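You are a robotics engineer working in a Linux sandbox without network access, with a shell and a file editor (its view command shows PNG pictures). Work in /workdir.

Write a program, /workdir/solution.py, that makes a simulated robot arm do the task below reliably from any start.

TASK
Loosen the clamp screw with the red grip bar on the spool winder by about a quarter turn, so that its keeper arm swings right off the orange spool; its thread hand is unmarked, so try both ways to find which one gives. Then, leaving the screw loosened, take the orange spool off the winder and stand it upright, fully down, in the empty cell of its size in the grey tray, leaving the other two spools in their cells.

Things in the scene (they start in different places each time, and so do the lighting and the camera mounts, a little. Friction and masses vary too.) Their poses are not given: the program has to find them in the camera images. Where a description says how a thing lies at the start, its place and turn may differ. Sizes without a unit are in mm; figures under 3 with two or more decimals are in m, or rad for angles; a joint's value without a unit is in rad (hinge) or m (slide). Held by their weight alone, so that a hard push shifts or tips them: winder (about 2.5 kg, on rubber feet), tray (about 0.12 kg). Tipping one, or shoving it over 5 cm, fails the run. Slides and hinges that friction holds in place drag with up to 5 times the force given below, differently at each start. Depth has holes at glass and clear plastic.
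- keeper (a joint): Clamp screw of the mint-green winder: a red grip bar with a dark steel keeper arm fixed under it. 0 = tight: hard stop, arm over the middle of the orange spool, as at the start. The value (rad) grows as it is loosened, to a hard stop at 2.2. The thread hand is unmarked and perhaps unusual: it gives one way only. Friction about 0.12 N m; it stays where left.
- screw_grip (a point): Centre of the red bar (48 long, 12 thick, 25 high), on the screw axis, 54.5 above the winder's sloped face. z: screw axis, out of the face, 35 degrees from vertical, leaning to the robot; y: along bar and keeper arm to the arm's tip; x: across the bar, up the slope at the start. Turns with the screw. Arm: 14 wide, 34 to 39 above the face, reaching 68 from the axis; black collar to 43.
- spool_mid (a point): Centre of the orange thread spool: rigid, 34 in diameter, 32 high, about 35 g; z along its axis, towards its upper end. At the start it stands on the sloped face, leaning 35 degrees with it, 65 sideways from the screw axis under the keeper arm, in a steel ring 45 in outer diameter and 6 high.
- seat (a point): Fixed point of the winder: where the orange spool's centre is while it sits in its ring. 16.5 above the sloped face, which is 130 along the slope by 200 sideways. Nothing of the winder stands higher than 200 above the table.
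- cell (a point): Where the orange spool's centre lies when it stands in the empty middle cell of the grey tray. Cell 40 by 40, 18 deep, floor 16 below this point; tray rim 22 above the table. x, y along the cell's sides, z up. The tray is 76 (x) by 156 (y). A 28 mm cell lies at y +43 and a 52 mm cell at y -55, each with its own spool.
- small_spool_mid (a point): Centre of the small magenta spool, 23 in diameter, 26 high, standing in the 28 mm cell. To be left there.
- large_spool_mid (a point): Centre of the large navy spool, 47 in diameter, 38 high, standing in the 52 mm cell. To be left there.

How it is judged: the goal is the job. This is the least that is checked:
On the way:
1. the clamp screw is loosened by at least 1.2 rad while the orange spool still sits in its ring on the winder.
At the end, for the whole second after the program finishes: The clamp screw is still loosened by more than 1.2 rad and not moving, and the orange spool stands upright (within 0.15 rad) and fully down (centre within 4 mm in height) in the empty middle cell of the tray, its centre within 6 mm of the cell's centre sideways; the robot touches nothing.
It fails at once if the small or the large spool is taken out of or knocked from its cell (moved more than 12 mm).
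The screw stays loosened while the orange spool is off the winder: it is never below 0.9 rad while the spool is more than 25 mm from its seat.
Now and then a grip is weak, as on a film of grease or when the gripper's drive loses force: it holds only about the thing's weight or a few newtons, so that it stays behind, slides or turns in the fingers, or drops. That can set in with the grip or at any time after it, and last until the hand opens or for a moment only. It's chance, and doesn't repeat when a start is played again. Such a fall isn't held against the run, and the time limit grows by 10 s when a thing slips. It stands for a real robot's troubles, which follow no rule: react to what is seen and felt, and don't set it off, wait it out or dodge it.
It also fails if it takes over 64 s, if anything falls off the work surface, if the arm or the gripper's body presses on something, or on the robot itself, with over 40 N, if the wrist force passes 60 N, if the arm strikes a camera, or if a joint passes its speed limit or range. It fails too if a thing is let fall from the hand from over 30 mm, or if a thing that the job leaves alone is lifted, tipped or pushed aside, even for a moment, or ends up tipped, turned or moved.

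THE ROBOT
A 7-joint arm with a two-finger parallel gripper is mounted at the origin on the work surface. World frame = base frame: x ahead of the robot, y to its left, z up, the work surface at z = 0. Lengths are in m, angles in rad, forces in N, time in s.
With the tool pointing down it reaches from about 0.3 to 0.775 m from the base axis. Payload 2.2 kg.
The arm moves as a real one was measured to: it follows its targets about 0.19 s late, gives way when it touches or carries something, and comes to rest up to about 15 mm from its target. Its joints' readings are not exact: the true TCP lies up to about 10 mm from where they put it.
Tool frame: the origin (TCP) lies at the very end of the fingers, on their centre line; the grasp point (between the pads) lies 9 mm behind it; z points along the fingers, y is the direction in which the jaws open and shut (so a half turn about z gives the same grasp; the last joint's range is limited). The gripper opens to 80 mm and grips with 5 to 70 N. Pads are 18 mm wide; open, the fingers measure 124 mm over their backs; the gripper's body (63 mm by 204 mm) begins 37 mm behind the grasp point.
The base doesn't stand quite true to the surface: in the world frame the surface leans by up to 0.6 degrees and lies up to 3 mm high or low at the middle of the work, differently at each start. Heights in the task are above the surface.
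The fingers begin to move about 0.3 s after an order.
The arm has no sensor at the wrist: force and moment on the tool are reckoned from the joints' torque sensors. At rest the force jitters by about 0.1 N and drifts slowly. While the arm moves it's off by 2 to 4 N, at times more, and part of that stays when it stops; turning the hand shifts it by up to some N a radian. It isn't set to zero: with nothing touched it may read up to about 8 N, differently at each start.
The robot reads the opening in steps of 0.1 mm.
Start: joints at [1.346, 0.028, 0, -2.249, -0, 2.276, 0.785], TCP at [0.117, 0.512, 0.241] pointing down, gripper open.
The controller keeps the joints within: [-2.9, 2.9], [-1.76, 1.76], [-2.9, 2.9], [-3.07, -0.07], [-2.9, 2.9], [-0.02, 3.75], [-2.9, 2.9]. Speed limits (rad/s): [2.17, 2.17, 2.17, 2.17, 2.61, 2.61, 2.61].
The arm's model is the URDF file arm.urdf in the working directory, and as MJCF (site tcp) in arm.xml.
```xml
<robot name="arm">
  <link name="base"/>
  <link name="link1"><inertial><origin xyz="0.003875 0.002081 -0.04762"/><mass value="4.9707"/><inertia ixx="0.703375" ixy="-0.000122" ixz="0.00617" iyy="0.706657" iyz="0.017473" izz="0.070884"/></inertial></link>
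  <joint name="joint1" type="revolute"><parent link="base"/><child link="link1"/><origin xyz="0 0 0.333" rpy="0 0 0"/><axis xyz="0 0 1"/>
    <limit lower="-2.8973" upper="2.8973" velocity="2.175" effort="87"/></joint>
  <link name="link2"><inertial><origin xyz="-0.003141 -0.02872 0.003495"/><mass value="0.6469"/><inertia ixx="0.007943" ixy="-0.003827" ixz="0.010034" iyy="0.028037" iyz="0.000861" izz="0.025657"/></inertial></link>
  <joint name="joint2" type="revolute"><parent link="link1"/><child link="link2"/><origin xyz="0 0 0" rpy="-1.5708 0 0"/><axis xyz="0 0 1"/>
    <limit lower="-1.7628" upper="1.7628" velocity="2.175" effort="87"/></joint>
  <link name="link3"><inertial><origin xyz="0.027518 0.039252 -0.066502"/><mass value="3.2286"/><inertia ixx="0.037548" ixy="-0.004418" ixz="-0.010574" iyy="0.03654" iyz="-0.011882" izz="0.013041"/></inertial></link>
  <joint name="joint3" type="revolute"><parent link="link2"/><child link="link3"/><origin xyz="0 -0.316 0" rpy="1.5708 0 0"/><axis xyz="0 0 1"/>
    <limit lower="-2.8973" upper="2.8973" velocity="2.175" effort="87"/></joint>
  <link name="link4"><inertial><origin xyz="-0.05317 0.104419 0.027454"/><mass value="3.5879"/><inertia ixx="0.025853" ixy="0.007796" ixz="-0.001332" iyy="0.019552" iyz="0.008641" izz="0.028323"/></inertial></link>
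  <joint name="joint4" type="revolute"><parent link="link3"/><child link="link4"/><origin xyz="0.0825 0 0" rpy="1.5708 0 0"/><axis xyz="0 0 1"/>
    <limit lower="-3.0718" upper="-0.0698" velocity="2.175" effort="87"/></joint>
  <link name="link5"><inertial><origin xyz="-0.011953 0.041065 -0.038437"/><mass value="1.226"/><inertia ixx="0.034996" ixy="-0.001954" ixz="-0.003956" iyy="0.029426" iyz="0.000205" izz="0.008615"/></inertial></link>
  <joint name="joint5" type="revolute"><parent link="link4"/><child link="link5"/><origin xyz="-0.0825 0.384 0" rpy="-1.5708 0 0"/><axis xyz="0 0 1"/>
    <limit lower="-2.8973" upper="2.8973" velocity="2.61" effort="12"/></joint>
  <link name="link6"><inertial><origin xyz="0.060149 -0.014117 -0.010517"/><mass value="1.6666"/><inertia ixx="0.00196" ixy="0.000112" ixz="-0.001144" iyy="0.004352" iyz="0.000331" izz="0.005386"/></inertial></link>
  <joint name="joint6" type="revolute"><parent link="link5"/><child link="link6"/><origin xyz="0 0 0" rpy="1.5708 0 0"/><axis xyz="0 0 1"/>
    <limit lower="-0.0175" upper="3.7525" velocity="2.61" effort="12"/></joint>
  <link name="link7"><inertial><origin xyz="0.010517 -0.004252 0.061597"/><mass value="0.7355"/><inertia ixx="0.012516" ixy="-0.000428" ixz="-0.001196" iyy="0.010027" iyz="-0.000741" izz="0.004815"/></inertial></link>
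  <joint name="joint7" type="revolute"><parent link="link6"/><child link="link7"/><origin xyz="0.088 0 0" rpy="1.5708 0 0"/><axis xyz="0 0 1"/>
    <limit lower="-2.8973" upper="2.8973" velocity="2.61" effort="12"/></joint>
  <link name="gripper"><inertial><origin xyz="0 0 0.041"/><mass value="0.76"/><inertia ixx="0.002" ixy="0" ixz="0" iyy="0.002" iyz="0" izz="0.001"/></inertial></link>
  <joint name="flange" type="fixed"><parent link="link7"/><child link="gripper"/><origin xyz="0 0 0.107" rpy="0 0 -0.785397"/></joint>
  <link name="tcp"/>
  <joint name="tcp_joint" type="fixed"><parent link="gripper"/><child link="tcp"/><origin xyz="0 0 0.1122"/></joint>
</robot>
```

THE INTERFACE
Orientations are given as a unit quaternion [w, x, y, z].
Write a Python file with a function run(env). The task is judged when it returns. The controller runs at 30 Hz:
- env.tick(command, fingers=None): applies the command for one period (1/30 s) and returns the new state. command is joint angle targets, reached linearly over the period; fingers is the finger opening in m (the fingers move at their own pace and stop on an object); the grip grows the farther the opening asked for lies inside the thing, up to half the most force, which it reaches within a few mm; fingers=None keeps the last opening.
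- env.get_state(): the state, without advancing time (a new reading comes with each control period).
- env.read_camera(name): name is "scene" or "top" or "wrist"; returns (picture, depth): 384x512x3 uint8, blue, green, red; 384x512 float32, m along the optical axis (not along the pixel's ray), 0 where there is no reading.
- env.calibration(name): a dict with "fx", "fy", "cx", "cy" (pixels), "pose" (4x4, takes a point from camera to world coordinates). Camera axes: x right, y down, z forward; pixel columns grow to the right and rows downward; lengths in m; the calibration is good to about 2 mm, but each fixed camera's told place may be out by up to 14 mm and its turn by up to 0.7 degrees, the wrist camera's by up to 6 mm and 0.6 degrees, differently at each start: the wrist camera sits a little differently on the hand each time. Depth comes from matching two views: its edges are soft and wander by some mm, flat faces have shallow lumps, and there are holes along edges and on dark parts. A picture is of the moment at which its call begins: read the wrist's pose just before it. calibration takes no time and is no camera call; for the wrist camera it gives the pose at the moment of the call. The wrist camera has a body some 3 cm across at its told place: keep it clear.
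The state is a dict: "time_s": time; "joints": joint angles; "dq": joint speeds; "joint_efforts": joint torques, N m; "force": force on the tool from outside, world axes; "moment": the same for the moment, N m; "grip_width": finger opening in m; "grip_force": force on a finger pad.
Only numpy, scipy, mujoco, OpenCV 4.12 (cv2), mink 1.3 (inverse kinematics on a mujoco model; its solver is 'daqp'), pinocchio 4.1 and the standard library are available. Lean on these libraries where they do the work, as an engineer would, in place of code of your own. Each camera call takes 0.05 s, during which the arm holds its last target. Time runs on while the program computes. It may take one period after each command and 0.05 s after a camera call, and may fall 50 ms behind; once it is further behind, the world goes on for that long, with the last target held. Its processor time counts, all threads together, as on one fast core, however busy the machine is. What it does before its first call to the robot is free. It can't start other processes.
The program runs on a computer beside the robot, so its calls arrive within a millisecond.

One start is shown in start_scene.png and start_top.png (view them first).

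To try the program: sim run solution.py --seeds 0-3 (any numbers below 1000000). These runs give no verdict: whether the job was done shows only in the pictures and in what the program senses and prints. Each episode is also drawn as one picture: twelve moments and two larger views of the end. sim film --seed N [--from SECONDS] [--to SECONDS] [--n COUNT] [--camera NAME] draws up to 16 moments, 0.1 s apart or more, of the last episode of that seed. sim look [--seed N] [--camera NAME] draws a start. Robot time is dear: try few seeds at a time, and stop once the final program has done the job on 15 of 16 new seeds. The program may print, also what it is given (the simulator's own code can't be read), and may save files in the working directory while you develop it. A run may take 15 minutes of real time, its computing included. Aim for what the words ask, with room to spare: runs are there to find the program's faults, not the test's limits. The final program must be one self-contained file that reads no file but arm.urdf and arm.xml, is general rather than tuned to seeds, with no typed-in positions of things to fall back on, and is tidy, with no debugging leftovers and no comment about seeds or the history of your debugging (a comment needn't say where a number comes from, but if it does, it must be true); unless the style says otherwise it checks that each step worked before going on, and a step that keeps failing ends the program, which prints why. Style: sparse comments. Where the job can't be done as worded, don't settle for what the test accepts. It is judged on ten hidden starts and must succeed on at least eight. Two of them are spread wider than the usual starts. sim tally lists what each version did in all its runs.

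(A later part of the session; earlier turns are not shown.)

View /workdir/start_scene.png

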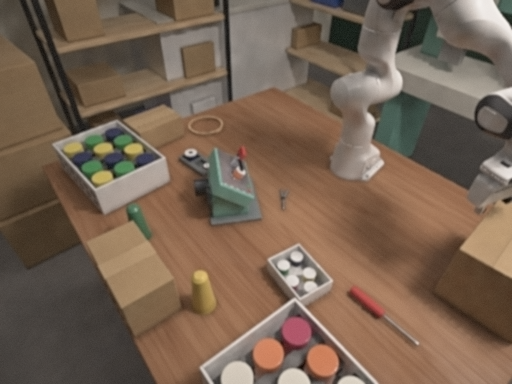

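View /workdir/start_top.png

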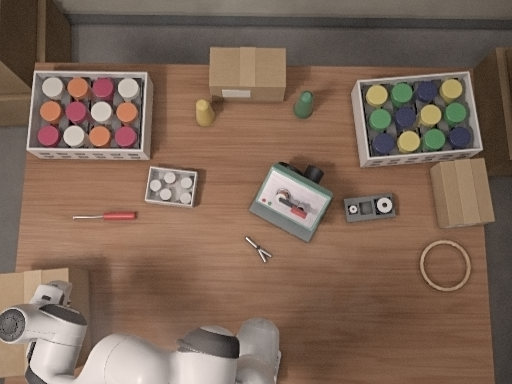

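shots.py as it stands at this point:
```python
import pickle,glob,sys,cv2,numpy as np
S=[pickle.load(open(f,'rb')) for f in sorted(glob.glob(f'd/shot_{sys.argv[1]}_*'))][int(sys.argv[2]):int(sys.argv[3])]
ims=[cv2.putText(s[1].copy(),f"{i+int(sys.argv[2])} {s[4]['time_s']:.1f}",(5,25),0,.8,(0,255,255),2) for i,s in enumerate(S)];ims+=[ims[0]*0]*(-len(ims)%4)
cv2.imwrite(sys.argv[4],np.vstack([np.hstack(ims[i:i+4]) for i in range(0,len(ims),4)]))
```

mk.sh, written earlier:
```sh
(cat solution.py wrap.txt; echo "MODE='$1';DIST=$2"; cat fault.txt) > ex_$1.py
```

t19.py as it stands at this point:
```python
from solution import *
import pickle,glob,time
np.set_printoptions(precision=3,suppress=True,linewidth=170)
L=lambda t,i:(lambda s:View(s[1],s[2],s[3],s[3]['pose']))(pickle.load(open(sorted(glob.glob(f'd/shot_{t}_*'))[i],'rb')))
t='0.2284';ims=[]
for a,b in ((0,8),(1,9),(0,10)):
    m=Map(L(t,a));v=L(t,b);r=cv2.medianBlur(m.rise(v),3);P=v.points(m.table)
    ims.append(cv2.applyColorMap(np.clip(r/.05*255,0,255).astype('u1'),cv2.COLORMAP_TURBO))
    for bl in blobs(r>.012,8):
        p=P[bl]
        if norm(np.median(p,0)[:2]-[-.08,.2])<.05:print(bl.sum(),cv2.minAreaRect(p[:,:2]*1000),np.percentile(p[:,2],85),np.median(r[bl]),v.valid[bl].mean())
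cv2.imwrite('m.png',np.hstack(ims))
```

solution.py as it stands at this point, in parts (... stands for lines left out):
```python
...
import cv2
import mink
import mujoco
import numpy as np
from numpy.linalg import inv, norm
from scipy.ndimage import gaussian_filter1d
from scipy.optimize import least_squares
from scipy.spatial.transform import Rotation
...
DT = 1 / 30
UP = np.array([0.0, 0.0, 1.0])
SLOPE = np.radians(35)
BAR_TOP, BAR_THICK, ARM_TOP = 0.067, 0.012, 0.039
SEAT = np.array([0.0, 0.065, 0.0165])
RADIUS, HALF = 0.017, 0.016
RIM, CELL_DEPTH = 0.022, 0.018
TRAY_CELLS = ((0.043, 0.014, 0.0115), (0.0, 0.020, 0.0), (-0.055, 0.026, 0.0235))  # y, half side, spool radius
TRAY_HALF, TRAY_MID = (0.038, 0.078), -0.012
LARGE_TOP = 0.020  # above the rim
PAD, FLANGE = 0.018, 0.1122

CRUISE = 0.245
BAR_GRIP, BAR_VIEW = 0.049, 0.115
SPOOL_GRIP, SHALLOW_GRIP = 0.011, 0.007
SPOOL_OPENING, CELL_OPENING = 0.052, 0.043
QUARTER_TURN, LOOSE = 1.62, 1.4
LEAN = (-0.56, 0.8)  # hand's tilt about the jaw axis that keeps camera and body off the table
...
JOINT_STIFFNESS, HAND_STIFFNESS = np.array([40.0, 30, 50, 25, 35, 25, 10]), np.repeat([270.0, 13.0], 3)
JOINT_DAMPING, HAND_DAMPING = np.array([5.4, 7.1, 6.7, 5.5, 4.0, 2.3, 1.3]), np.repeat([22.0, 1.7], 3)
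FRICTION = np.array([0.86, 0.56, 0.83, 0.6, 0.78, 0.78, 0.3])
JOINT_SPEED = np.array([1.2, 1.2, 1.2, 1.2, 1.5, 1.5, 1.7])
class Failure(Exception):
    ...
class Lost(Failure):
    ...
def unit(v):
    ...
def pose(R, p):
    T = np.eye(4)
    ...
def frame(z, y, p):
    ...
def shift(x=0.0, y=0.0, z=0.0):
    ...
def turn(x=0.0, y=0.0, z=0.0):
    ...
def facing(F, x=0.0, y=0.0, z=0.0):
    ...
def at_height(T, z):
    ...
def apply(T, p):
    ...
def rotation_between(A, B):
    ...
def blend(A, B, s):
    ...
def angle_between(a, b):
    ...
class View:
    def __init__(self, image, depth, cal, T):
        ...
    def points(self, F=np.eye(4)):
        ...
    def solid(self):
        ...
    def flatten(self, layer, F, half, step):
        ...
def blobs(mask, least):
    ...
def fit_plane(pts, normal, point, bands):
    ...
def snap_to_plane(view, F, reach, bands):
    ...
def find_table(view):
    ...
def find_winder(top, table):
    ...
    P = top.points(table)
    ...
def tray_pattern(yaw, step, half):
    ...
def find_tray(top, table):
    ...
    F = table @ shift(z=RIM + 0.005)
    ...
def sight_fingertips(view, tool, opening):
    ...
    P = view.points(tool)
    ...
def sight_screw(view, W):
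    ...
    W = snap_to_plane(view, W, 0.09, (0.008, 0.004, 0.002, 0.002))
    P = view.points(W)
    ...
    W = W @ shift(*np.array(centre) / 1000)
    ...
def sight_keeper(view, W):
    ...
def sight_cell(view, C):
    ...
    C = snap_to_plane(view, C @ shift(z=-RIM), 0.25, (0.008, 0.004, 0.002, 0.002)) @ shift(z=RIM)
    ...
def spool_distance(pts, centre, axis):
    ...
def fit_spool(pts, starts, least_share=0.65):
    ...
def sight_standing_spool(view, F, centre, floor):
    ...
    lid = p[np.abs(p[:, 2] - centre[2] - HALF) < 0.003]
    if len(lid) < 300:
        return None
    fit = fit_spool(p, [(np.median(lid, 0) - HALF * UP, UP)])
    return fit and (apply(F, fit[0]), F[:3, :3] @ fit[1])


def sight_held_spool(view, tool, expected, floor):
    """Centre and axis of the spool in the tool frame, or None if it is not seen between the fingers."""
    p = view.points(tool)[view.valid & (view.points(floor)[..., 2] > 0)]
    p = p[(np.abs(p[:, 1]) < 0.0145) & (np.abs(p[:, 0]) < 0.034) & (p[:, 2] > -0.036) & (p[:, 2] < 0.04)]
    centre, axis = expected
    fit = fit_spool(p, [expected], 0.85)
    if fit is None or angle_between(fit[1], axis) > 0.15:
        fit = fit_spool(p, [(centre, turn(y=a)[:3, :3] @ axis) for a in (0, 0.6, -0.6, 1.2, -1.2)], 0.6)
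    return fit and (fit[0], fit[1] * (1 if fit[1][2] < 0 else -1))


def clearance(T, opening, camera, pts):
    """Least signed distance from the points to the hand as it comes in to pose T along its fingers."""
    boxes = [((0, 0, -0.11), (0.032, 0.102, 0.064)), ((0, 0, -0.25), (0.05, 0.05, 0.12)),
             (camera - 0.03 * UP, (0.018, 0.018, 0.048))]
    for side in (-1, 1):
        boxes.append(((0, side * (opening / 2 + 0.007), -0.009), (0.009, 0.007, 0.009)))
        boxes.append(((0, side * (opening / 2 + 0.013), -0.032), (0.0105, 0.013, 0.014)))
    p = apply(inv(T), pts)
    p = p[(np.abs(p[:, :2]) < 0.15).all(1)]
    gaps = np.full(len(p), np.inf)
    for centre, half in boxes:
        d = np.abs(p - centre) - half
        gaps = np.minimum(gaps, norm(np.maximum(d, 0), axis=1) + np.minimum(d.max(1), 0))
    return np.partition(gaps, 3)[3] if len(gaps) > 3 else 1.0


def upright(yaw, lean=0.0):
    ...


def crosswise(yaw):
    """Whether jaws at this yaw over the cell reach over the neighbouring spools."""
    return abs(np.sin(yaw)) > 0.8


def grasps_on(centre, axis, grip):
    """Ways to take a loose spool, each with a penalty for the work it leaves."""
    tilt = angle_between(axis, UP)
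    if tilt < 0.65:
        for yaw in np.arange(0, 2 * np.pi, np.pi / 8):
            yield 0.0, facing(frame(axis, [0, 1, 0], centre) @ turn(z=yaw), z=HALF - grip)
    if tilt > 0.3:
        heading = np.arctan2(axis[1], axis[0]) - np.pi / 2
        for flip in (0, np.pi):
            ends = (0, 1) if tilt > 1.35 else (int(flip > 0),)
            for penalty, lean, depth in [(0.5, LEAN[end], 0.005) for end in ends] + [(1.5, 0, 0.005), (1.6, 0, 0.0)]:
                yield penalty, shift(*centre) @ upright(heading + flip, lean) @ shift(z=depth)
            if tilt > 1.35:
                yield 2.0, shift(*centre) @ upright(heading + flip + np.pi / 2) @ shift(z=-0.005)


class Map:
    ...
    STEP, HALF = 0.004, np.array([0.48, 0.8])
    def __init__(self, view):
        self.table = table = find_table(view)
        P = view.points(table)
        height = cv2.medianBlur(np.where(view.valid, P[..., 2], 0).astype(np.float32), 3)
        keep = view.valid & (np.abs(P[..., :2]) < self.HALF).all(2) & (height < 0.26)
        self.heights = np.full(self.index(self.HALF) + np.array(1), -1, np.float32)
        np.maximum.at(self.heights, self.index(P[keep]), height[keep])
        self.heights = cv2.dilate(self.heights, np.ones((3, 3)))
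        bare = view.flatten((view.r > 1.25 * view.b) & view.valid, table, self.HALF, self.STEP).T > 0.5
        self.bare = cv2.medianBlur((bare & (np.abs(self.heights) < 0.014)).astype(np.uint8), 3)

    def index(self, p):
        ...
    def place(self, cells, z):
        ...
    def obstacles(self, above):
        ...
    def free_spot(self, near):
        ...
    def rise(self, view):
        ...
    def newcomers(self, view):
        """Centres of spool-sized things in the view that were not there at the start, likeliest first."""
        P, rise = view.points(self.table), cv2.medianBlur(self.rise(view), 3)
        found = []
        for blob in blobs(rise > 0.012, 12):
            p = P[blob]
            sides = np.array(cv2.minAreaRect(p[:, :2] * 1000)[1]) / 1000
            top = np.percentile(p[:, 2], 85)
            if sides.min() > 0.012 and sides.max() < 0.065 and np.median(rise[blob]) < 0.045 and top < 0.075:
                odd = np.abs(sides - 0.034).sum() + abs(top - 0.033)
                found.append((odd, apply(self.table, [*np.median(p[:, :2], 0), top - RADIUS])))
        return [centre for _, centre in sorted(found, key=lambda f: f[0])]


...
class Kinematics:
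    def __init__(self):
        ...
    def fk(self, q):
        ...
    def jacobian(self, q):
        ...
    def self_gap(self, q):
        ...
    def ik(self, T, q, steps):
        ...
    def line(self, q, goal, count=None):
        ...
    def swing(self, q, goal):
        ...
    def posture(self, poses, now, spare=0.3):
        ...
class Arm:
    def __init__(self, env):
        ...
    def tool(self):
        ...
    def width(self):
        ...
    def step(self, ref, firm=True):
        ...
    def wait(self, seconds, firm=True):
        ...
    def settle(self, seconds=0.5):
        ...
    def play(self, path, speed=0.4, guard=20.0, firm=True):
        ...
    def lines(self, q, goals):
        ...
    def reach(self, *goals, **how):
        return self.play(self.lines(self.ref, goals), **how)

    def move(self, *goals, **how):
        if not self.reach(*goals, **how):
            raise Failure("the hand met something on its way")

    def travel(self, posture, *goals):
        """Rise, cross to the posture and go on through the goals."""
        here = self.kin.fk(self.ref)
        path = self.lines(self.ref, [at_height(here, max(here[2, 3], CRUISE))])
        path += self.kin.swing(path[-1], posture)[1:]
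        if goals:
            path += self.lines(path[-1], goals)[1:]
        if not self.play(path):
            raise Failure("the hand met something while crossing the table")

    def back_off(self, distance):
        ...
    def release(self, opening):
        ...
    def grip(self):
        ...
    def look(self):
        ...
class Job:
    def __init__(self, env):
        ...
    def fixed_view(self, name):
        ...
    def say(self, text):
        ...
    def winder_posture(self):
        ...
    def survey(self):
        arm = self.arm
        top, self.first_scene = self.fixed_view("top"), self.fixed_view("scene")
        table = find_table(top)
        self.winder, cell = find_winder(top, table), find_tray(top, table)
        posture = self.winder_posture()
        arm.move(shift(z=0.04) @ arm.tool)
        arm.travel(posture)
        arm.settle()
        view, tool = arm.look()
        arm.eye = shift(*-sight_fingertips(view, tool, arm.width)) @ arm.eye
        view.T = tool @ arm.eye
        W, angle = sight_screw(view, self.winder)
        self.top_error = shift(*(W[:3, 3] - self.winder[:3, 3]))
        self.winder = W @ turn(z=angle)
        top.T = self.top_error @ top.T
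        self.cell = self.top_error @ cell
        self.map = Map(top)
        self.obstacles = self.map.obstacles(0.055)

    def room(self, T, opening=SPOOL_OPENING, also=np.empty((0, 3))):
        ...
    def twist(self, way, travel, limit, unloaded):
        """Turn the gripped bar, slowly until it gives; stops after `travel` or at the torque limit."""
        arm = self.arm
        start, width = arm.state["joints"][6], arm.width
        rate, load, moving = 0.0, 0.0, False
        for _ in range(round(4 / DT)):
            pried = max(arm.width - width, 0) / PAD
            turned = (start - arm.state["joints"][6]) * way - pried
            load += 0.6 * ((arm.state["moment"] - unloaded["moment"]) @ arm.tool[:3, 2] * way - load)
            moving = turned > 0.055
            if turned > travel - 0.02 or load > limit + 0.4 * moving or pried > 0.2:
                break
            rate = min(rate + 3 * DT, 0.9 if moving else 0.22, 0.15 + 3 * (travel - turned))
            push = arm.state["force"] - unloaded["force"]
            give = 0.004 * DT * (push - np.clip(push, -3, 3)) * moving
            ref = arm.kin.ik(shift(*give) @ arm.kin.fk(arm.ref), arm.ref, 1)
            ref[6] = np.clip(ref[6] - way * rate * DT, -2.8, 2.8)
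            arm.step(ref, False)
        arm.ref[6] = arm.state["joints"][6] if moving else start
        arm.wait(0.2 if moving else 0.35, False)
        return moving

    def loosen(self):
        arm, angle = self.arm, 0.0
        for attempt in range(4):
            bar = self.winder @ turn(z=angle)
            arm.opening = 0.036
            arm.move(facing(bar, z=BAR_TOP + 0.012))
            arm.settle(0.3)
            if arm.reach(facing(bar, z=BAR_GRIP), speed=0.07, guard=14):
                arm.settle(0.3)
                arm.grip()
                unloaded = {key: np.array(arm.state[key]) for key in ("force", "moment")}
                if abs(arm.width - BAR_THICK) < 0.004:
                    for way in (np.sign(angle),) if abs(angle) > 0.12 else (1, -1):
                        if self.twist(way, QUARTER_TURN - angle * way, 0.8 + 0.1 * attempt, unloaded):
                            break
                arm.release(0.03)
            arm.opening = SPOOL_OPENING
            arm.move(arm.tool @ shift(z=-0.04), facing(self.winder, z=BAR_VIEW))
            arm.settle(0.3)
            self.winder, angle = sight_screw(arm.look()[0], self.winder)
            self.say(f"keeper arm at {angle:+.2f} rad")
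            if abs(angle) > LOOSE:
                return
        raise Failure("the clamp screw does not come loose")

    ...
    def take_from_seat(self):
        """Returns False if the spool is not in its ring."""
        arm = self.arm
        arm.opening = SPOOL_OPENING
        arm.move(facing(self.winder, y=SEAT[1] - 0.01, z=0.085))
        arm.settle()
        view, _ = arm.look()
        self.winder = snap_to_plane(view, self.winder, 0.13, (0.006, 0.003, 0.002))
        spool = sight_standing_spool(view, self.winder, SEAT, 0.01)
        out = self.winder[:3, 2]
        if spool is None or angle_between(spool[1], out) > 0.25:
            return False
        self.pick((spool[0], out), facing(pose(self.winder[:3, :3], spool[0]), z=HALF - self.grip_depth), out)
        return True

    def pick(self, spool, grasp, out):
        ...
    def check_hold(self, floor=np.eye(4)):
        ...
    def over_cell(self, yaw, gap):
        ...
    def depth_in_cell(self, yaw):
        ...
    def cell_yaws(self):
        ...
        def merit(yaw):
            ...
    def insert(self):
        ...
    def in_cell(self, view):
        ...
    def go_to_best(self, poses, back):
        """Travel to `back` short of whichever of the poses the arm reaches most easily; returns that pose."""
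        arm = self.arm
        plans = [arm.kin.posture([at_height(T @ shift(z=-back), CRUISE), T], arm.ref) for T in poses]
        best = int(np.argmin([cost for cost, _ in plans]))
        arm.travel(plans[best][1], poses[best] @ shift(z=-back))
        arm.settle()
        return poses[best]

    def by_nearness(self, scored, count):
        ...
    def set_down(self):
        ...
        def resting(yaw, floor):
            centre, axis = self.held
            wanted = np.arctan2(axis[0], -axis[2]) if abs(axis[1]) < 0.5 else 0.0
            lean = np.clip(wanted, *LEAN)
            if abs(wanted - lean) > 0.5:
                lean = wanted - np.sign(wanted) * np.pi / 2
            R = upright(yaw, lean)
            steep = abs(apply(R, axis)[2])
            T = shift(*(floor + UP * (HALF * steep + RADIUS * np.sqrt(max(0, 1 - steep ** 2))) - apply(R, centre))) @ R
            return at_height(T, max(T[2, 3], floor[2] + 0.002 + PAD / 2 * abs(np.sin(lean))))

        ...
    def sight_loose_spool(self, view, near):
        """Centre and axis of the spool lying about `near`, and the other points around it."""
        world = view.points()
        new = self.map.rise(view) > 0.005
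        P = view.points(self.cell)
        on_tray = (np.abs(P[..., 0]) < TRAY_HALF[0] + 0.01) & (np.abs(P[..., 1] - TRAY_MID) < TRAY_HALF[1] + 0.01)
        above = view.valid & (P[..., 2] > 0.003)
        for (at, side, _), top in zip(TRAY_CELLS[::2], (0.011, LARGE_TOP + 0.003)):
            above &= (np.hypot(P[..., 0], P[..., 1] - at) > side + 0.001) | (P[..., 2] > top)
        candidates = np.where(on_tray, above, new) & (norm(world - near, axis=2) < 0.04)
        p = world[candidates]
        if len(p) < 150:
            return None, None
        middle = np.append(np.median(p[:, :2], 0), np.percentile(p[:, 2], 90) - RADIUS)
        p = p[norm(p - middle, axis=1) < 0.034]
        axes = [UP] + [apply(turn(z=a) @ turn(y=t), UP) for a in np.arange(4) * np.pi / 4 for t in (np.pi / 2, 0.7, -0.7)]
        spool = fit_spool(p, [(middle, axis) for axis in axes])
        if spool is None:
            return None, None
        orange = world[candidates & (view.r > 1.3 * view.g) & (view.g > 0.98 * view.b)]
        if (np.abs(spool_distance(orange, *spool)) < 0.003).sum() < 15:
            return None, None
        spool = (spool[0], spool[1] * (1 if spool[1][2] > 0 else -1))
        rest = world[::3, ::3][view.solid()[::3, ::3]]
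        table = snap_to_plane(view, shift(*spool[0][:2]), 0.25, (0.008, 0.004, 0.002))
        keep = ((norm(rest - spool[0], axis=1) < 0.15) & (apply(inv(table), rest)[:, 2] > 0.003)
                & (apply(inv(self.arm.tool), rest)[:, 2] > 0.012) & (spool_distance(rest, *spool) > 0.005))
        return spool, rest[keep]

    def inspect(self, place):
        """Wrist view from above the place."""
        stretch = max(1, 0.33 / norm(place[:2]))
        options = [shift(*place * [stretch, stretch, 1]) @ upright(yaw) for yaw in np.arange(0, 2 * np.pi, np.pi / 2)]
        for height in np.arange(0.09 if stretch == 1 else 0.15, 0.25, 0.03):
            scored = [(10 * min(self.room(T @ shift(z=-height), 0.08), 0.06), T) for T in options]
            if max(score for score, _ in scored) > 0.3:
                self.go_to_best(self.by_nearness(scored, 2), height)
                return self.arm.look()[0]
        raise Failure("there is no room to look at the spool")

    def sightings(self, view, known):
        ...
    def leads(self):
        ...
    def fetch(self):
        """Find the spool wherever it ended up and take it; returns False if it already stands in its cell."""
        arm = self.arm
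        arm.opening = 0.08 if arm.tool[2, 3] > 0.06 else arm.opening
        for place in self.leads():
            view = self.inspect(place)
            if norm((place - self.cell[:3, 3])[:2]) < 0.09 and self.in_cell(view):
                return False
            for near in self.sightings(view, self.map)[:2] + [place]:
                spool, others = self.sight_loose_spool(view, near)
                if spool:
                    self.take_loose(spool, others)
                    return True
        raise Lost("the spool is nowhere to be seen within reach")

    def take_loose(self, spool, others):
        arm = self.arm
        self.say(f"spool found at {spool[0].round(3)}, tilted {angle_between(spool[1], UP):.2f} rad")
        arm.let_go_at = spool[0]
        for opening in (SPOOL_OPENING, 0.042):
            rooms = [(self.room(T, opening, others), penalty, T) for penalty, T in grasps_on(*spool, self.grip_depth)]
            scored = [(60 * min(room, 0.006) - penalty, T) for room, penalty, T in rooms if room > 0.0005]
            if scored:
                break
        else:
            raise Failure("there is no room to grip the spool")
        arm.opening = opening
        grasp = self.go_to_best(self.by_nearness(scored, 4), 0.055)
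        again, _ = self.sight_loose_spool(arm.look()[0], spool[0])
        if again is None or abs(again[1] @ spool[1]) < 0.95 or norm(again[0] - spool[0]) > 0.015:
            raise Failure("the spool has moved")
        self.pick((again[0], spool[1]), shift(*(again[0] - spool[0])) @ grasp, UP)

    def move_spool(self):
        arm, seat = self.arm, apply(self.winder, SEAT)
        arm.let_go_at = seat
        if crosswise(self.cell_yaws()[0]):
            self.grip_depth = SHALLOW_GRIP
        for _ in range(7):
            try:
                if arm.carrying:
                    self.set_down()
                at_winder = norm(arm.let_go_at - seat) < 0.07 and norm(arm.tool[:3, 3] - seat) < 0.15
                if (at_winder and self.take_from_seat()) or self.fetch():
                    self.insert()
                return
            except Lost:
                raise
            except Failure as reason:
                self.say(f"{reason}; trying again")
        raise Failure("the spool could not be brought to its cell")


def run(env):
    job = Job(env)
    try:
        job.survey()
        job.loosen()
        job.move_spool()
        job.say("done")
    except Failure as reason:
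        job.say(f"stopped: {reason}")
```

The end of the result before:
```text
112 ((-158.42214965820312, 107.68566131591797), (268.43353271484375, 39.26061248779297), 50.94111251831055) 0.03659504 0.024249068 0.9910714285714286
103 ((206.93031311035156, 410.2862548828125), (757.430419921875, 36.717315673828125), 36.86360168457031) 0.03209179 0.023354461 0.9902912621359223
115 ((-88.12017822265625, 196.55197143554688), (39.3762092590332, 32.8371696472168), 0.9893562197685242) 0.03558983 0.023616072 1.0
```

```bash
cd /workdir; python - <<'E'
exec(open('ed.py').read())
rep('''        P, rise = view.points(self.table), cv2.medianBlur(self.rise(view), 3)
        found = []
        for blob in blobs(rise > 0.012, 12):
''','''        P, rise = view.points(self.table), self.rise(view)
        found = []
        for blob in blobs((cv2.medianBlur(rise, 3) > 0.012) & (rise > 0.012), 12):
''')
rep("and top < 0.075:","and 0.024 < top < 0.075:")
rep('''            yield 0.0, facing(frame(axis, [0, 1, 0], centre) @ turn(z=yaw), z=HALF - grip)
''','''            S = frame(axis, [0, 1, 0], centre) @ turn(z=yaw)
            yield 0.0, facing(S, z=HALF - grip)
            yield 1.0, facing(S, z=0.004) @ turn(y=0.5) @ shift(z=0.004)
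''')
rep('''for penalty, T in grasps_on(*spool, self.grip_depth)]
''','''for penalty, T in grasps]
''')
rep('''        for opening in (SPOOL_OPENING, 0.042):
''','''        grasps = [(penalty, T) for penalty, T in grasps_on(*spool, self.grip_depth) if norm(apply(T, WRIST)[:2]) > 0.27]
        for opening in (SPOOL_OPENING, 0.042):
''')
rep("PAD, FLANGE = 0.018, 0.1122\n","PAD, FLANGE, WRIST = 0.018, 0.1122, (0, 0, -0.22)\n")
save()
E
sh mk.sh mid 0.12; sh mk.sh high 0; sim run ex_high.py --seeds 3| grep -v cell_yaws; sim run ex_mid.py --seeds 4,10 | grep -v cell_yaws
```

```text
seed 3: stopped at 64.00 s: out of time (64.0 s, 2.36 s of it while the program computed)
  peaks (forces smoothed over 0.04 s; joint_speed as a share of its limit): {'wrist_N': 5.45, 'joint_speed': 0.66}
  printed:
    tag 0.1923
      7.2 s        . twist 1 False w=0.0118 f=35
      9.7 s        . twist -1 True w=0.0118 f=35
     12.0 s  keeper arm at -1.60 rad
     16.6 s        . check_hold [ 0.9 -0.   5.5] [-0.01  0.01 -1.  ] w=0.0332 f=35 cell=[ 0.5943 -0.213   0.0229]
    INJECT 17.2 [0.439 0.065 0.178]
     18.2 s  the spool slipped out of the fingers; trying again
     22.3 s        . inspect [0.319 0.034 0.012]
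     22.3 s  spool found at [0.319 0.028 0.009], tilted 1.54 rad
     29.7 s        . check_hold [ 1.5 -0.1  0.5] [-1.   -0.   -0.03] w=0.0333 f=35 cell=[ 0.5943 -0.213   0.0229]
     30.8 s        . check_hold [ 1.5 -0.1  0.6] [-1.   -0.   -0.03] w=0.0333 f=35 cell=[ 0.5943 -0.213   0.0229]
     30.8 s  the spool sits badly in the fingers; trying again
     33.7 s        . check_hold [ 1.5 -0.1  0.6] [-1.   -0.01 -0.02] w=0.0333 f=35 cell=[ 0.5943 -0.213   0.0229]
     37.0 s        . set_down [ 0.356 -0.192  0.01 ]
     38.7 s        . inspect [ 0.356 -0.192  0.01 ]
     38.7 s  spool found at [ 0.356 -0.194  0.009], tilted 1.54 rad
     45.9 s        . check_hold [-0.9  0.4 -4.3] [ 0.83  0.02 -0.55] w=0.0335 f=35 cell=[ 0.5943 -0.213   0.0229]
     46.9 s        . check_hold [-0.9  0.1 -4.4] [ 0.83  0.01 -0.55] w=0.0335 f=35 cell=[ 0.5943 -0.213   0.0229]
     46.9 s  the spool sits badly in the fingers; trying again
     49.9 s        . check_hold [-1.1  0.3 -4.5] [ 0.84  0.01 -0.55] w=0.0335 f=35 cell=[ 0.5943 -0.213   0.0229]
     53.2 s        . set_down [ 0.357 -0.189  0.009]
     55.7 s        . inspect [ 0.357 -0.189  0.009]
     55.7 s  spool found at [ 0.354 -0.195  0.009], tilted 0.03 rad
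     61.1 s        . check_hold [-0.1 -0.1  5.4] [ 0.01  0.   -1.  ] w=0.0332 f=35 cell=[ 0.5943 -0.213   0.0229]
     62.2 s        . check_hold [-0.1 -0.1  5.4] [ 0.01  0.01 -1.  ] w=0.0332 f=35 cell=[ 0.5943 -0.213   0.0229]
seed 3 drawn, picture: /workdir/pics/film_45_3.png
1 run
seed 4: ran (40.53 s, 1.16 s of it while the program computed)
  peaks (forces smoothed over 0.04 s; joint_speed as a share of its limit): {'wrist_N': 4.13, 'joint_speed': 0.66}
  printed:
    tag 0.1913
      6.9 s        . twist 1 False w=0.0118 f=35
      9.5 s        . twist -1 True w=0.0118 f=35
     11.7 s  keeper arm at -1.61 rad
     16.1 s        . check_hold [ 0.5 -0.2  5.5] [-0. -0. -1.] w=0.0332 f=35 cell=[ 0.4832 -0.2784  0.0268]
     17.3 s        . check_hold [ 0.4 -0.1  5.5] [-0.01 -0.01 -1.  ] w=0.0332 f=35 cell=[ 0.4832 -0.2784  0.0268]
    INJECT 18.2 [ 0.512 -0.054  0.266]
     19.7 s  the spool slipped out of the fingers; trying again
     23.8 s        . inspect [ 0.588 -0.54   0.015]
     34.1 s        . inspect [ 0.59  -0.539  0.016]
     39.0 s        . inspect [ 0.483 -0.278  0.027]
     39.0 s  stopped: the spool is nowhere to be seen within reach
seed 10: stopped at 64.00 s: out of time (64.0 s, 2.15 s of it while the program computed)
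  peaks (forces smoothed over 0.04 s; joint_speed as a share of its limit): {'wrist_N': 12.51, 'joint_speed': 0.66}
  printed:
    tag 0.2318
      7.0 s        . twist 1 False w=0.0118 f=35
      7.6 s        . twist -1 False w=0.0118 f=35
      9.2 s  keeper arm at -0.03 rad
     12.6 s        . twist 1 False w=0.0118 f=35
     15.1 s        . twist -1 True w=0.0118 f=35
     17.4 s  keeper arm at -1.59 rad
     21.8 s        . check_hold [ 0.2 -0.2  5.5] [-0. -0. -1.] w=0.0332 f=35 cell=[ 0.4235 -0.3062  0.0228]
     22.9 s        . check_hold [ 0.2 -0.2  5.5] [ 0. -0. -1.] w=0.0332 f=35 cell=[ 0.4235 -0.3062  0.0228]
    INJECT 23.9 [ 0.482 -0.129  0.27 ]
     25.2 s  the spool slipped out of the fingers; trying again
     28.5 s        . inspect [ 0.273 -0.44   0.016]
     28.5 s  spool found at [ 0.266 -0.439  0.015], tilted 1.56 rad
     36.0 s  the grip on the spool is poor; trying again
     38.1 s        . inspect [ 0.267 -0.435  0.008]
     38.1 s  spool found at [ 0.264 -0.435  0.015], tilted 1.56 rad
     44.6 s        . check_hold [ 1.3 -0.5  0.3] [-1.   -0.   -0.02] w=0.0333 f=35 cell=[ 0.4235 -0.3062  0.0228]
     45.7 s        . check_hold [ 1.2 -0.3  0.4] [-1.   -0.   -0.02] w=0.0333 f=35 cell=[ 0.4235 -0.3062  0.0228]
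     45.7 s  the spool sits badly in the fingers; trying again
     48.5 s        . check_hold [ 1.2 -0.2  0.3] [-1.   -0.   -0.01] w=0.0333 f=35 cell=[ 0.4235 -0.3062  0.0228]
     51.5 s        . set_down [ 0.261 -0.436  0.016]
     53.2 s        . inspect [ 0.261 -0.436  0.016]
     53.2 s  spool found at [ 0.262 -0.433  0.015], tilted 1.57 rad
     60.5 s        . check_hold [-1.2  0.4  2.3] [-0.65 -0.19 -0.73] w=0.0357 f=33 cell=[ 0.4235 -0.3062  0.0228]
     61.6 s        . check_hold [1.1 1.  4.7] [-0.66 -0.22 -0.72] w=0.0357 f=33 cell=[ 0.4235 -0.3062  0.0228]
     61.6 s  the spool sits badly in the fingers; trying again
seed 4 drawn, picture: /workdir/pics/film_47_4.png
seed 10 drawn, picture: /workdir/pics/film_47_10.png
2 run
```

```bash
cd /workdir; python shots.py 0.2318 10 26 m.png; python shots.py 0.1913 8 16 m2.png
```

View /workdir/m.png

View /workdir/m2.png

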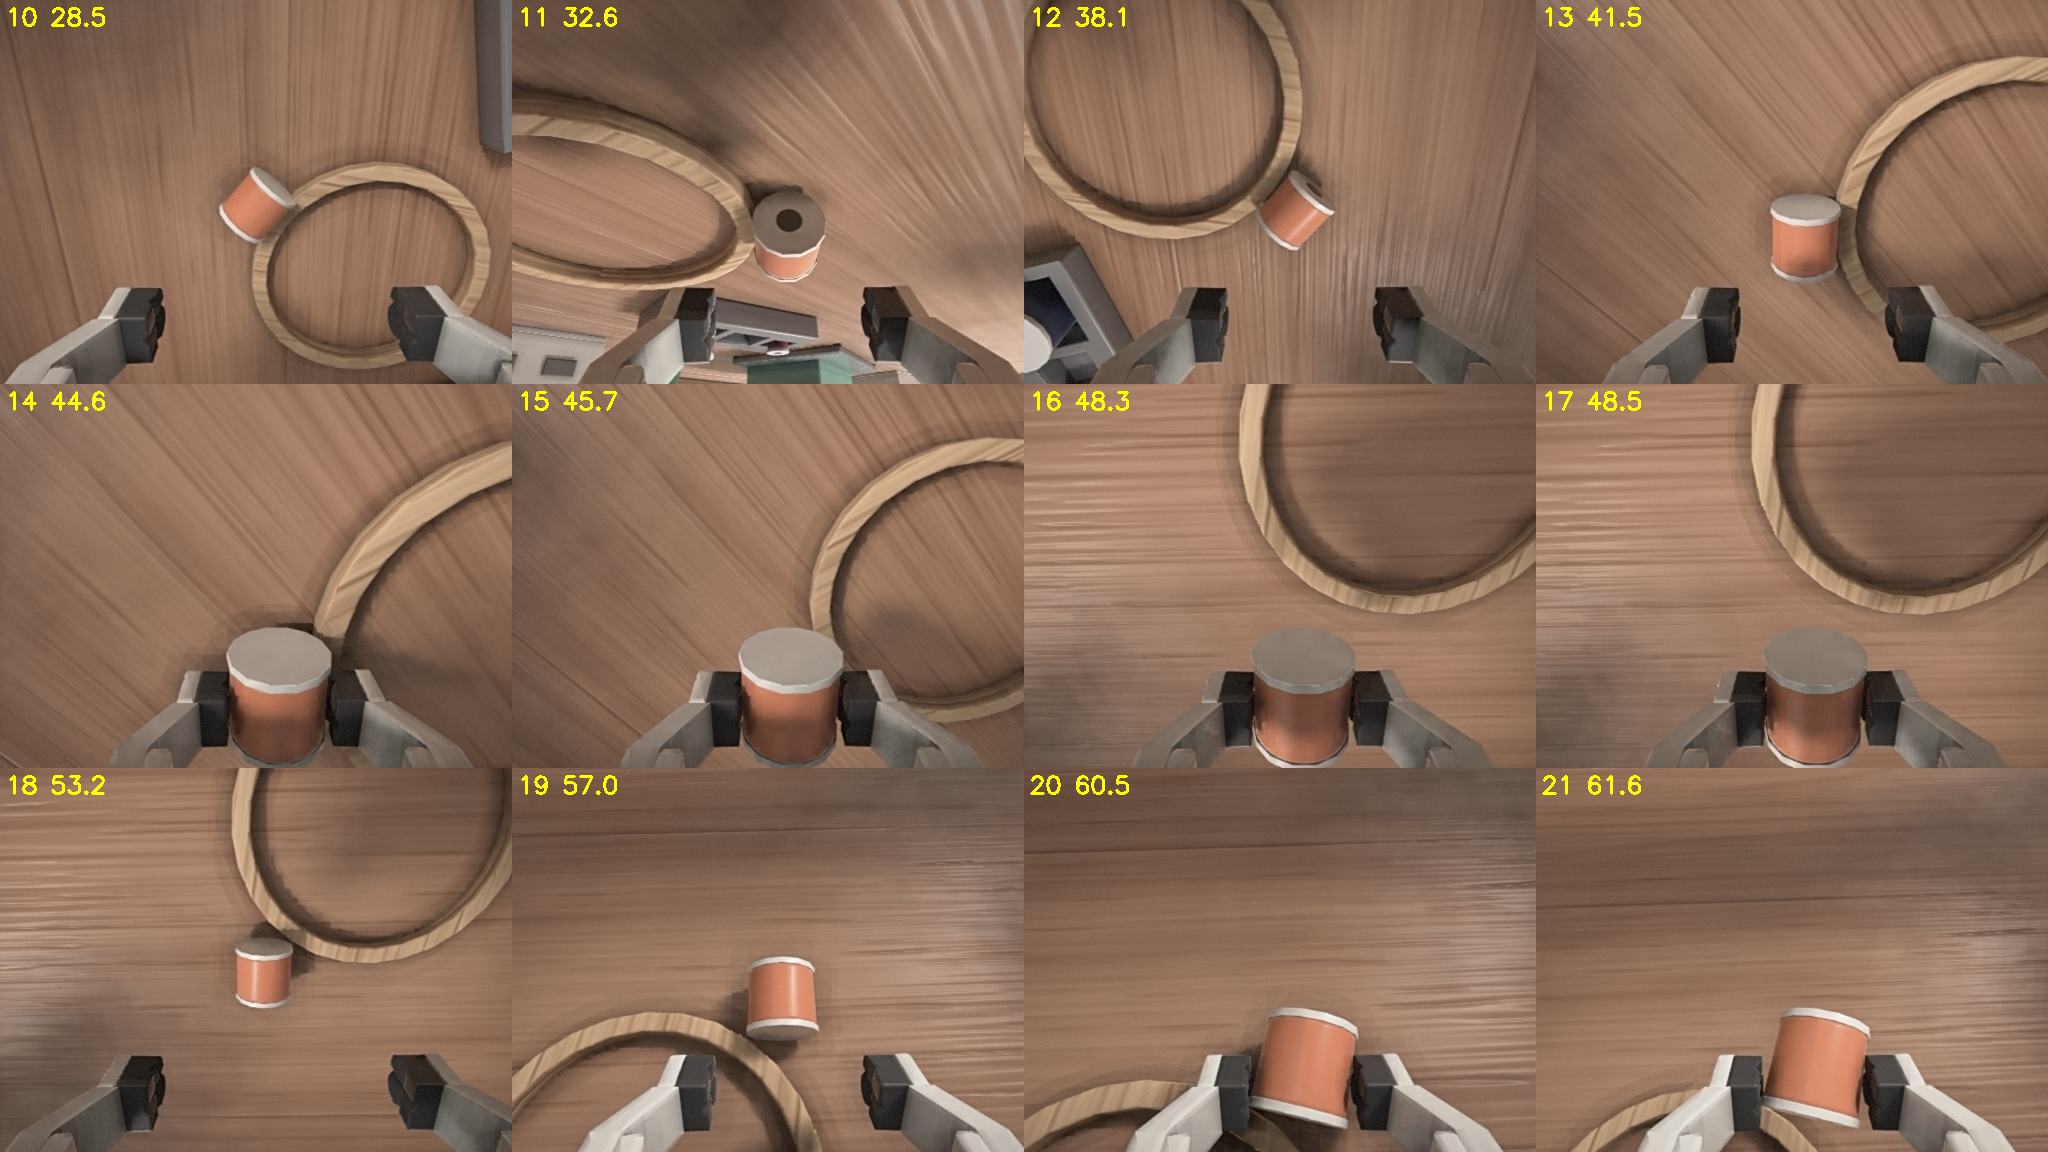

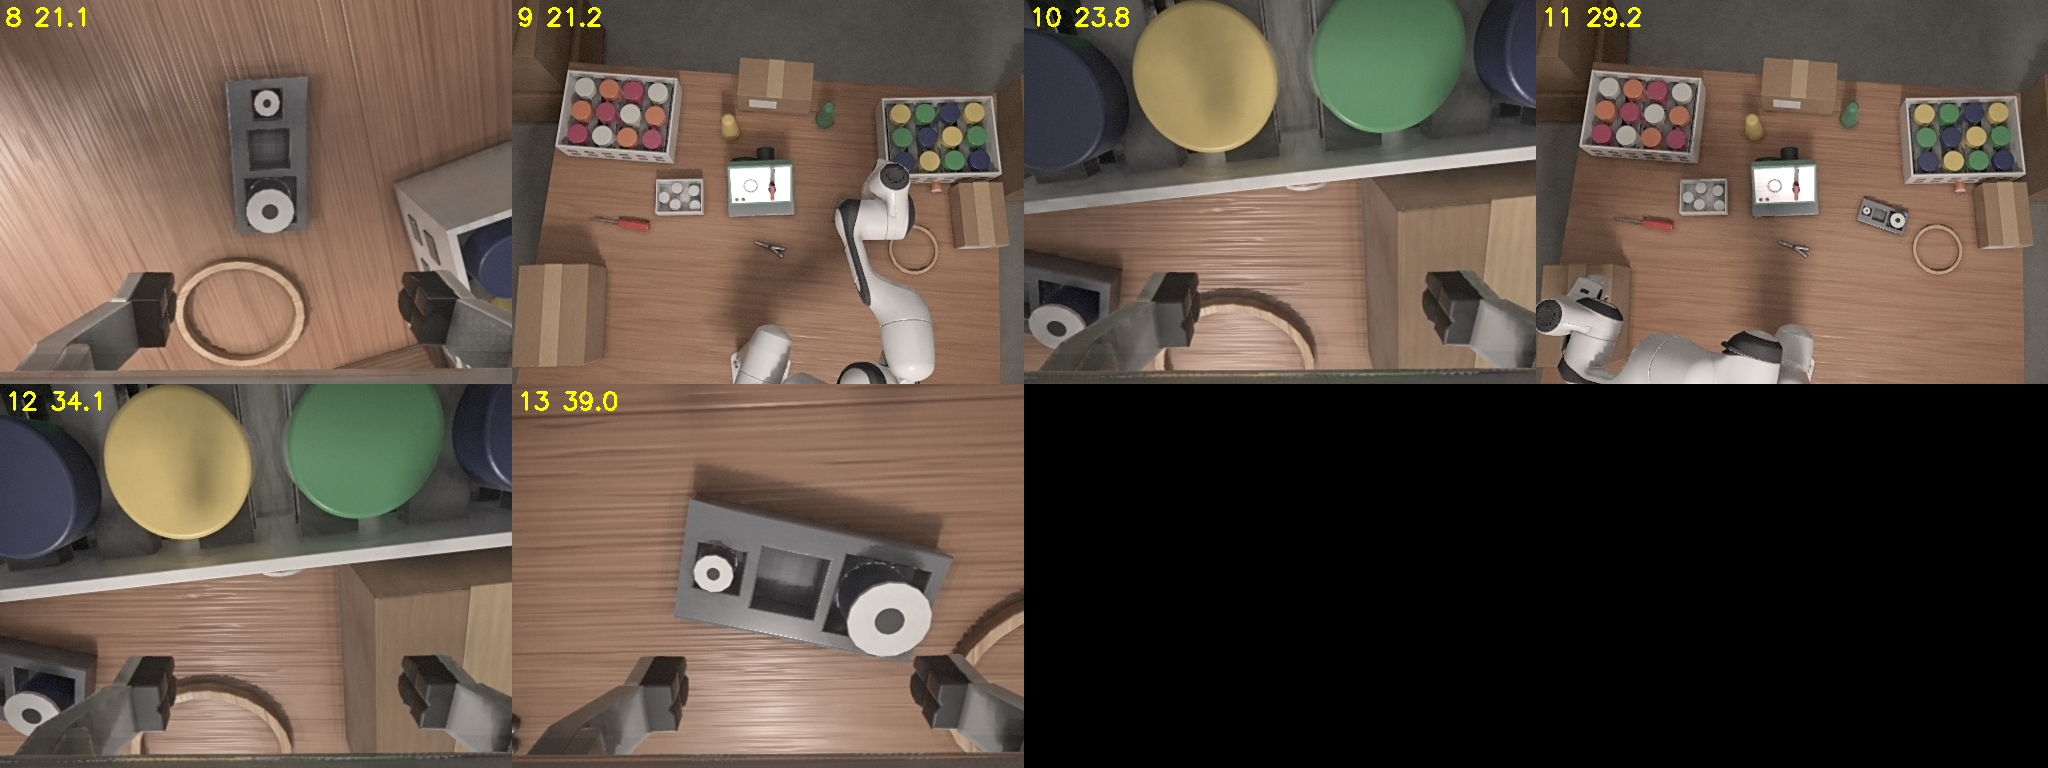

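```bash
cd /workdir; python - <<'E'
exec(open('ed.py').read())
between("def grasps_on(","class Map",'''def landing(axis):
    """Lean at which to set down a spool held with this axis, and the quarter turns it will then be from upright."""
    if abs(axis[1]) > 0.6:
        return 0.0, 1
    pitch = np.arctan2(axis[0], -axis[2])
    for turns in range(3):
        wanted = pitch - np.sign(pitch) * turns * np.pi / 2
        lean = np.clip(wanted, *LEAN)
        if abs(wanted - lean) < 0.45:
            break
    return lean, turns


def grasps_on(centre, axis, grip):
    """Ways to take a loose spool, each with a penalty for the work it leaves."""
    around = np.arange(16) * np.pi / 8
    heading = np.arctan2(axis[1], axis[0]) - np.pi / 2
    if abs(axis[2]) > 0.8:
        S = frame(axis * np.sign(axis[2]), [0, 1, 0], centre)
        for yaw in around:
            yield 0.0 if axis[2] > 0 else 3.2, facing(S @ turn(z=yaw), z=HALF - grip)
    for yaw in around if abs(axis[2]) > 0.98 else (heading, heading + np.pi):
        for lean in (*LEAN, 0.0):
            R = upright(yaw, lean)
            for depth in (0.005, 0.0, -0.002 if lean else 0.002):
                yield 1 + landing(axis @ R[:3, :3])[1] + 20 * (0.005 - depth), shift(*centre) @ R @ shift(z=depth)
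        if abs(axis[2]) < 0.2:
            yield 2.2, shift(*centre) @ upright(yaw + np.pi / 2) @ shift(z=-0.005)


''')
rep('''def sight_held_spool(''','''def upper_end(view, centre, axis):
    """The axis turned towards the end that bears the dark dot, or None if neither end shows."""
    to_camera = unit(view.T[:3, 3] - centre)
    axis = axis * np.sign(axis @ to_camera)
    end = frame(axis, np.eye(3)[np.abs(axis).argmin()], centre + HALF * axis)
    if unit(view.T[:3, 3] - end[:3, 3]) @ axis < 0.2:
        return None
    shade = view.flatten(view.g, end, (0.013, 0.013), 0.001)
    on_end = view.flatten(np.abs(view.points(end)[..., 2]) < 0.004, end, (0.013, 0.013), 0.001) > 0.5
    r = np.hypot(*(np.indices(shade.shape) - 13))
    ring = (r > 9) & (r < 13)
    if on_end[ring].mean() < 0.6:
        return None
    return axis if np.percentile(shade[r < 6], 25) < 0.86 * np.median(shade[ring]) else -axis


def sight_held_spool(''')
rep('''    return fit and (fit[0], fit[1] * (1 if fit[1][2] < 0 else -1))
''','''    if fit is None:
        return None
    centre, seen = fit[0], fit[1] * np.sign(fit[1] @ axis)
    if angle_between(seen, axis) > 0.5:
        marked = upper_end(view, apply(tool, centre), tool[:3, :3] @ seen)
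        seen = seen if marked is None else marked @ tool[:3, :3]
    return centre, seen
''')
between("    for side in (-1, 1):\n        boxes","    p = apply(inv(T), pts)",'''    for side in (-1, 1):
        for z, half_z, thick in ((-0.009, 0.009, 0.014), (-0.032, 0.014, 0.026)):
            outer = opening / 2 + thick
            boxes.append(((0, side * (outer + RADIUS) / 2, z), (0.0095, (outer - RADIUS) / 2, half_z)))
''')
rep('''to the hand as it comes in to pose T along its fingers."""''','''to the hand as it comes in to pose T and shuts on a spool."""''')
between("        bare = view.flatten(","    def index",'''        contrast = view.g / (cv2.medianBlur(np.minimum(view.g, 255).astype(np.uint8), 21) + 1.0)
        wood = view.flatten((view.r > 1.25 * view.b) & (np.abs(contrast - 1) < 0.13), table, self.HALF, self.STEP).T > 0.5
        self.bare = cv2.medianBlur((wood & (np.abs(self.heights) < 0.016)).astype(np.uint8), 3)

''')
between('''            wanted = np.arctan2(axis[0], -axis[2]) if''',"            R = upright(yaw, lean)\n            steep",'''            lean = landing(axis)[0]
''')
rep('''    def travel(self, posture, *goals):
        """Rise, cross to the posture and go on through the goals."""
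        here = self.kin.fk(self.ref)
        path = self.lines(self.ref, [at_height(here, max(here[2, 3], CRUISE))])''','''    def travel(self, posture, *goals, height=CRUISE):
        """Rise, cross to the posture and go on through the goals."""
        here = self.kin.fk(self.ref)
        path = self.lines(self.ref, [at_height(here, max(here[2, 3], height))])''')
between("        plans = [arm.kin.posture([at_height(T @","        arm.settle()\n        return poses",'''        stops = [T @ shift(z=-back) for T in poses]
        a, b = arm.tool[:2, 3], poses[0][:2, 3]
        near = norm(self.obstacles[:, :2] - (a + b) / 2, axis=1) < norm(a - b) / 2 + 0.17
        height = min(np.max(self.obstacles[near, 2], initial=0.055) + 0.07, CRUISE) if min(norm(a), norm(b)) > 0.3 else CRUISE
        plans = [arm.kin.posture([at_height(stop, max(height, stop[2, 3])), T], arm.ref) for stop, T in zip(stops, poses)]
        best = int(np.argmin([cost for cost, _ in plans]))
        arm.travel(plans[best][1], stops[best], height=height)
''')
rep('''        spool = (spool[0], spool[1] * (1 if spool[1][2] > 0 else -1))
''','')
rep('''            scored = [(10 * min(self.room(T @ shift(z=-height), 0.08), 0.06), T) for T in options]
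            if max(score for score, _ in scored) > 0.3:
                self.go_to_best(self.by_nearness(scored, 2), height)
                return self.arm.look()[0]''','''            # Prefer a side from which nothing tall blocks the camera's line of sight.
            scored = [(10 * min(norm(self.obstacles - apply(T, [0.04, 0, -0.08]), axis=1).min(), 0.05), T @ shift(z=-height))
                      for T in options if self.room(T @ shift(z=-height), 0.08) > 0.03]
            if scored:
                self.go_to_best(self.by_nearness(scored, 2), 0.0)
                return self.arm.look()[0]''')
between("            if norm((place - self.cell[:3, 3])[:2])","        raise Lost(",'''            at_cell = norm((place - self.cell[:3, 3])[:2]) < 0.09 and self.in_cell(view)
            if at_cell and self.dot_up(view):
                return False
            for near in self.sightings(view, self.map)[:2] + [place]:
                spool, others = self.sight_loose_spool(view, near)
                if spool:
                    self.take_loose(self.oriented(view, *spool), others)
                    return True
''')
rep('''    def take_loose(self''','''    def oriented(self, view, centre, axis):
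        marked = upper_end(view, centre, axis)
        if marked is None:
            aside = axis * [1, 1, 0] * np.sign(axis @ (view.T[:3, 3] - centre))
            self.arm.move(shift(*(0.07 * aside + 0.03 * UP)) @ self.arm.tool)
            self.arm.settle()
            marked = upper_end(self.arm.look()[0], centre, axis)
        return centre, axis * np.copysign(1, axis[2]) if marked is None else marked

    def dot_up(self, view):
        marked = upper_end(view, apply(self.cell, UP * (HALF - CELL_DEPTH)), self.cell[:3, 2])
        return marked is None or marked[2] > 0

    def take_loose(self''')
rep('''                if (at_winder and self.take_from_seat()) or self.fetch():
                    self.insert()
                return
''','''                if not (at_winder and self.take_from_seat()) and not self.fetch():
                    return
                if angle_between(self.held[1], -UP) < 0.3:
                    return self.insert()
''')
rep("(60 * min(room, 0.006) - penalty, T) for room, penalty, T in rooms if room > 0.0005]","(100 * min(room, 0.006) - penalty, T) for room, penalty, T in rooms if room > 0.001]")
save()
E
cat > t20.py <<'E'
from solution import *
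import pickle,glob,time
np.set_printoptions(precision=3,suppress=True,linewidth=170)
L=lambda t,i:(lambda s:View(s[1],s[2],s[3],s[3]['pose']))(pickle.load(open(sorted(glob.glob(f'd/shot_{t}_*'))[i],'rb')))
ims=[]
for t,ids in (('0.2318',(10,11,12,13,18,19)),('0.2284',(11,12,16))):
  m=Map(L(t,0));ims.append(m.bare*255)
  for i in ids:
    v=L(t,i);p=v.points()[v.valid&(m.rise(v)>.005)];c=m.newcomers(v)
    if not c:print(i,'none');continue
    p=p[norm(p-c[0],axis=1)<.034];axes = [UP] + [apply(turn(z=a) @ turn(y=t), UP) for a in np.arange(4) * np.pi / 4 for t in (np.pi / 2, 0.7, -0.7)]
    s=fit_spool(p,[(c[0],a) for a in axes]);print(t,i,s,s and upper_end(v,*s))
for f in sorted(glob.glob('d/start*'))[2:10]:
    im,d,c=pickle.load(open(f,'rb'))['top'];ims.append(Map(View(im,d,c,c['pose'])).bare*255)
cv2.imwrite('m.png',np.vstack([np.hstack(ims[:5]),np.hstack(ims[5:])])[::-1,::-1])
E
python t20.py
(cat solution.py | sed 's/^            moving = turned > 0.055/&\n            print("  tw",way,round(turned,3),round(load,2))/; s/^        job.move_spool()/        pass/; s/if self.twist(way, QUARTER_TURN - angle \* way, 0.8/if self.twist(way, 0.2, 1.0/; s/^            if abs(angle) > LOOSE:/            if True:/') > ex.py; sim run ex.py --seeds 10
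```

View /workdir/m.png

```text
0.2318 10 (array([ 0.263, -0.442,  0.015]), array([ 0.642,  0.766, -0.009])) [-0.642 -0.766  0.009]
11 none
0.2318 12 (array([ 0.267, -0.432,  0.015]), array([ 0.616,  0.787, -0.016])) [-0.616 -0.787  0.016]
0.2318 13 (array([ 0.259, -0.435,  0.015]), array([ 0.649,  0.76 , -0.008])) [-0.649 -0.76   0.008]
0.2318 18 (array([ 0.259, -0.43 ,  0.015]), array([ 1.   , -0.008, -0.001])) [-1.     0.008  0.001]
0.2318 19 (array([ 0.261, -0.437,  0.012]), array([ 1.   , -0.007,  0.005])) [-1.     0.007 -0.005]
0.2284 11 None None
12 none
0.2284 16 (array([0.376, 0.207, 0.027]), array([-0.036, -0.029,  0.999])) [-0.036 -0.029  0.999]
seed 10: ran (10.51 s, 0.21 s of it while the program computed)
  peaks (forces smoothed over 0.04 s; joint_speed as a share of its limit): {'wrist_N': 5.21, 'joint_speed': 0.54}
  printed:
      tw 1 0.0 0.0
      tw 1 0.0 -0.02
      tw 1 0.0 -0.03
      tw 1 0.0 -0.02
      tw 1 0.002 0.0
      tw 1 0.007 0.11
      tw 1 0.011 0.12
      tw 1 0.014 0.19
      tw 1 0.018 0.2
      tw 1 0.015 0.28
      tw 1 0.02 0.35
      tw 1 0.024 0.42
      tw 1 0.022 0.46
      tw 1 0.027 0.5
      tw 1 0.032 0.6
      tw 1 0.03 0.59
      tw 1 0.031 0.59
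      tw 1 0.038 0.58
      tw 1 0.038 0.65
      tw 1 0.044 0.88
      tw 1 0.043 0.89
      tw 1 0.043 0.79
      tw 1 0.044 0.63
      tw 1 0.045 0.65
      tw 1 0.051 0.83
      tw 1 0.051 0.87
      tw 1 0.05 0.88
      tw 1 0.05 0.83
      tw 1 0.052 0.93
      tw 1 0.053 0.9
      tw 1 0.059 0.85
      tw 1 0.059 0.89
      tw 1 0.058 0.87
      tw 1 0.058 0.81
      tw 1 0.058 0.92
      tw 1 0.059 0.87
      tw 1 0.063 0.95
      tw 1 0.062 1.01
      tw 1 0.067 1.12
      tw 1 0.066 0.87
      9.2 s  keeper arm at +0.02 rad
      9.2 s  done
seed 10 drawn, picture: /workdir/pics/film_48_10.png
1 run
```

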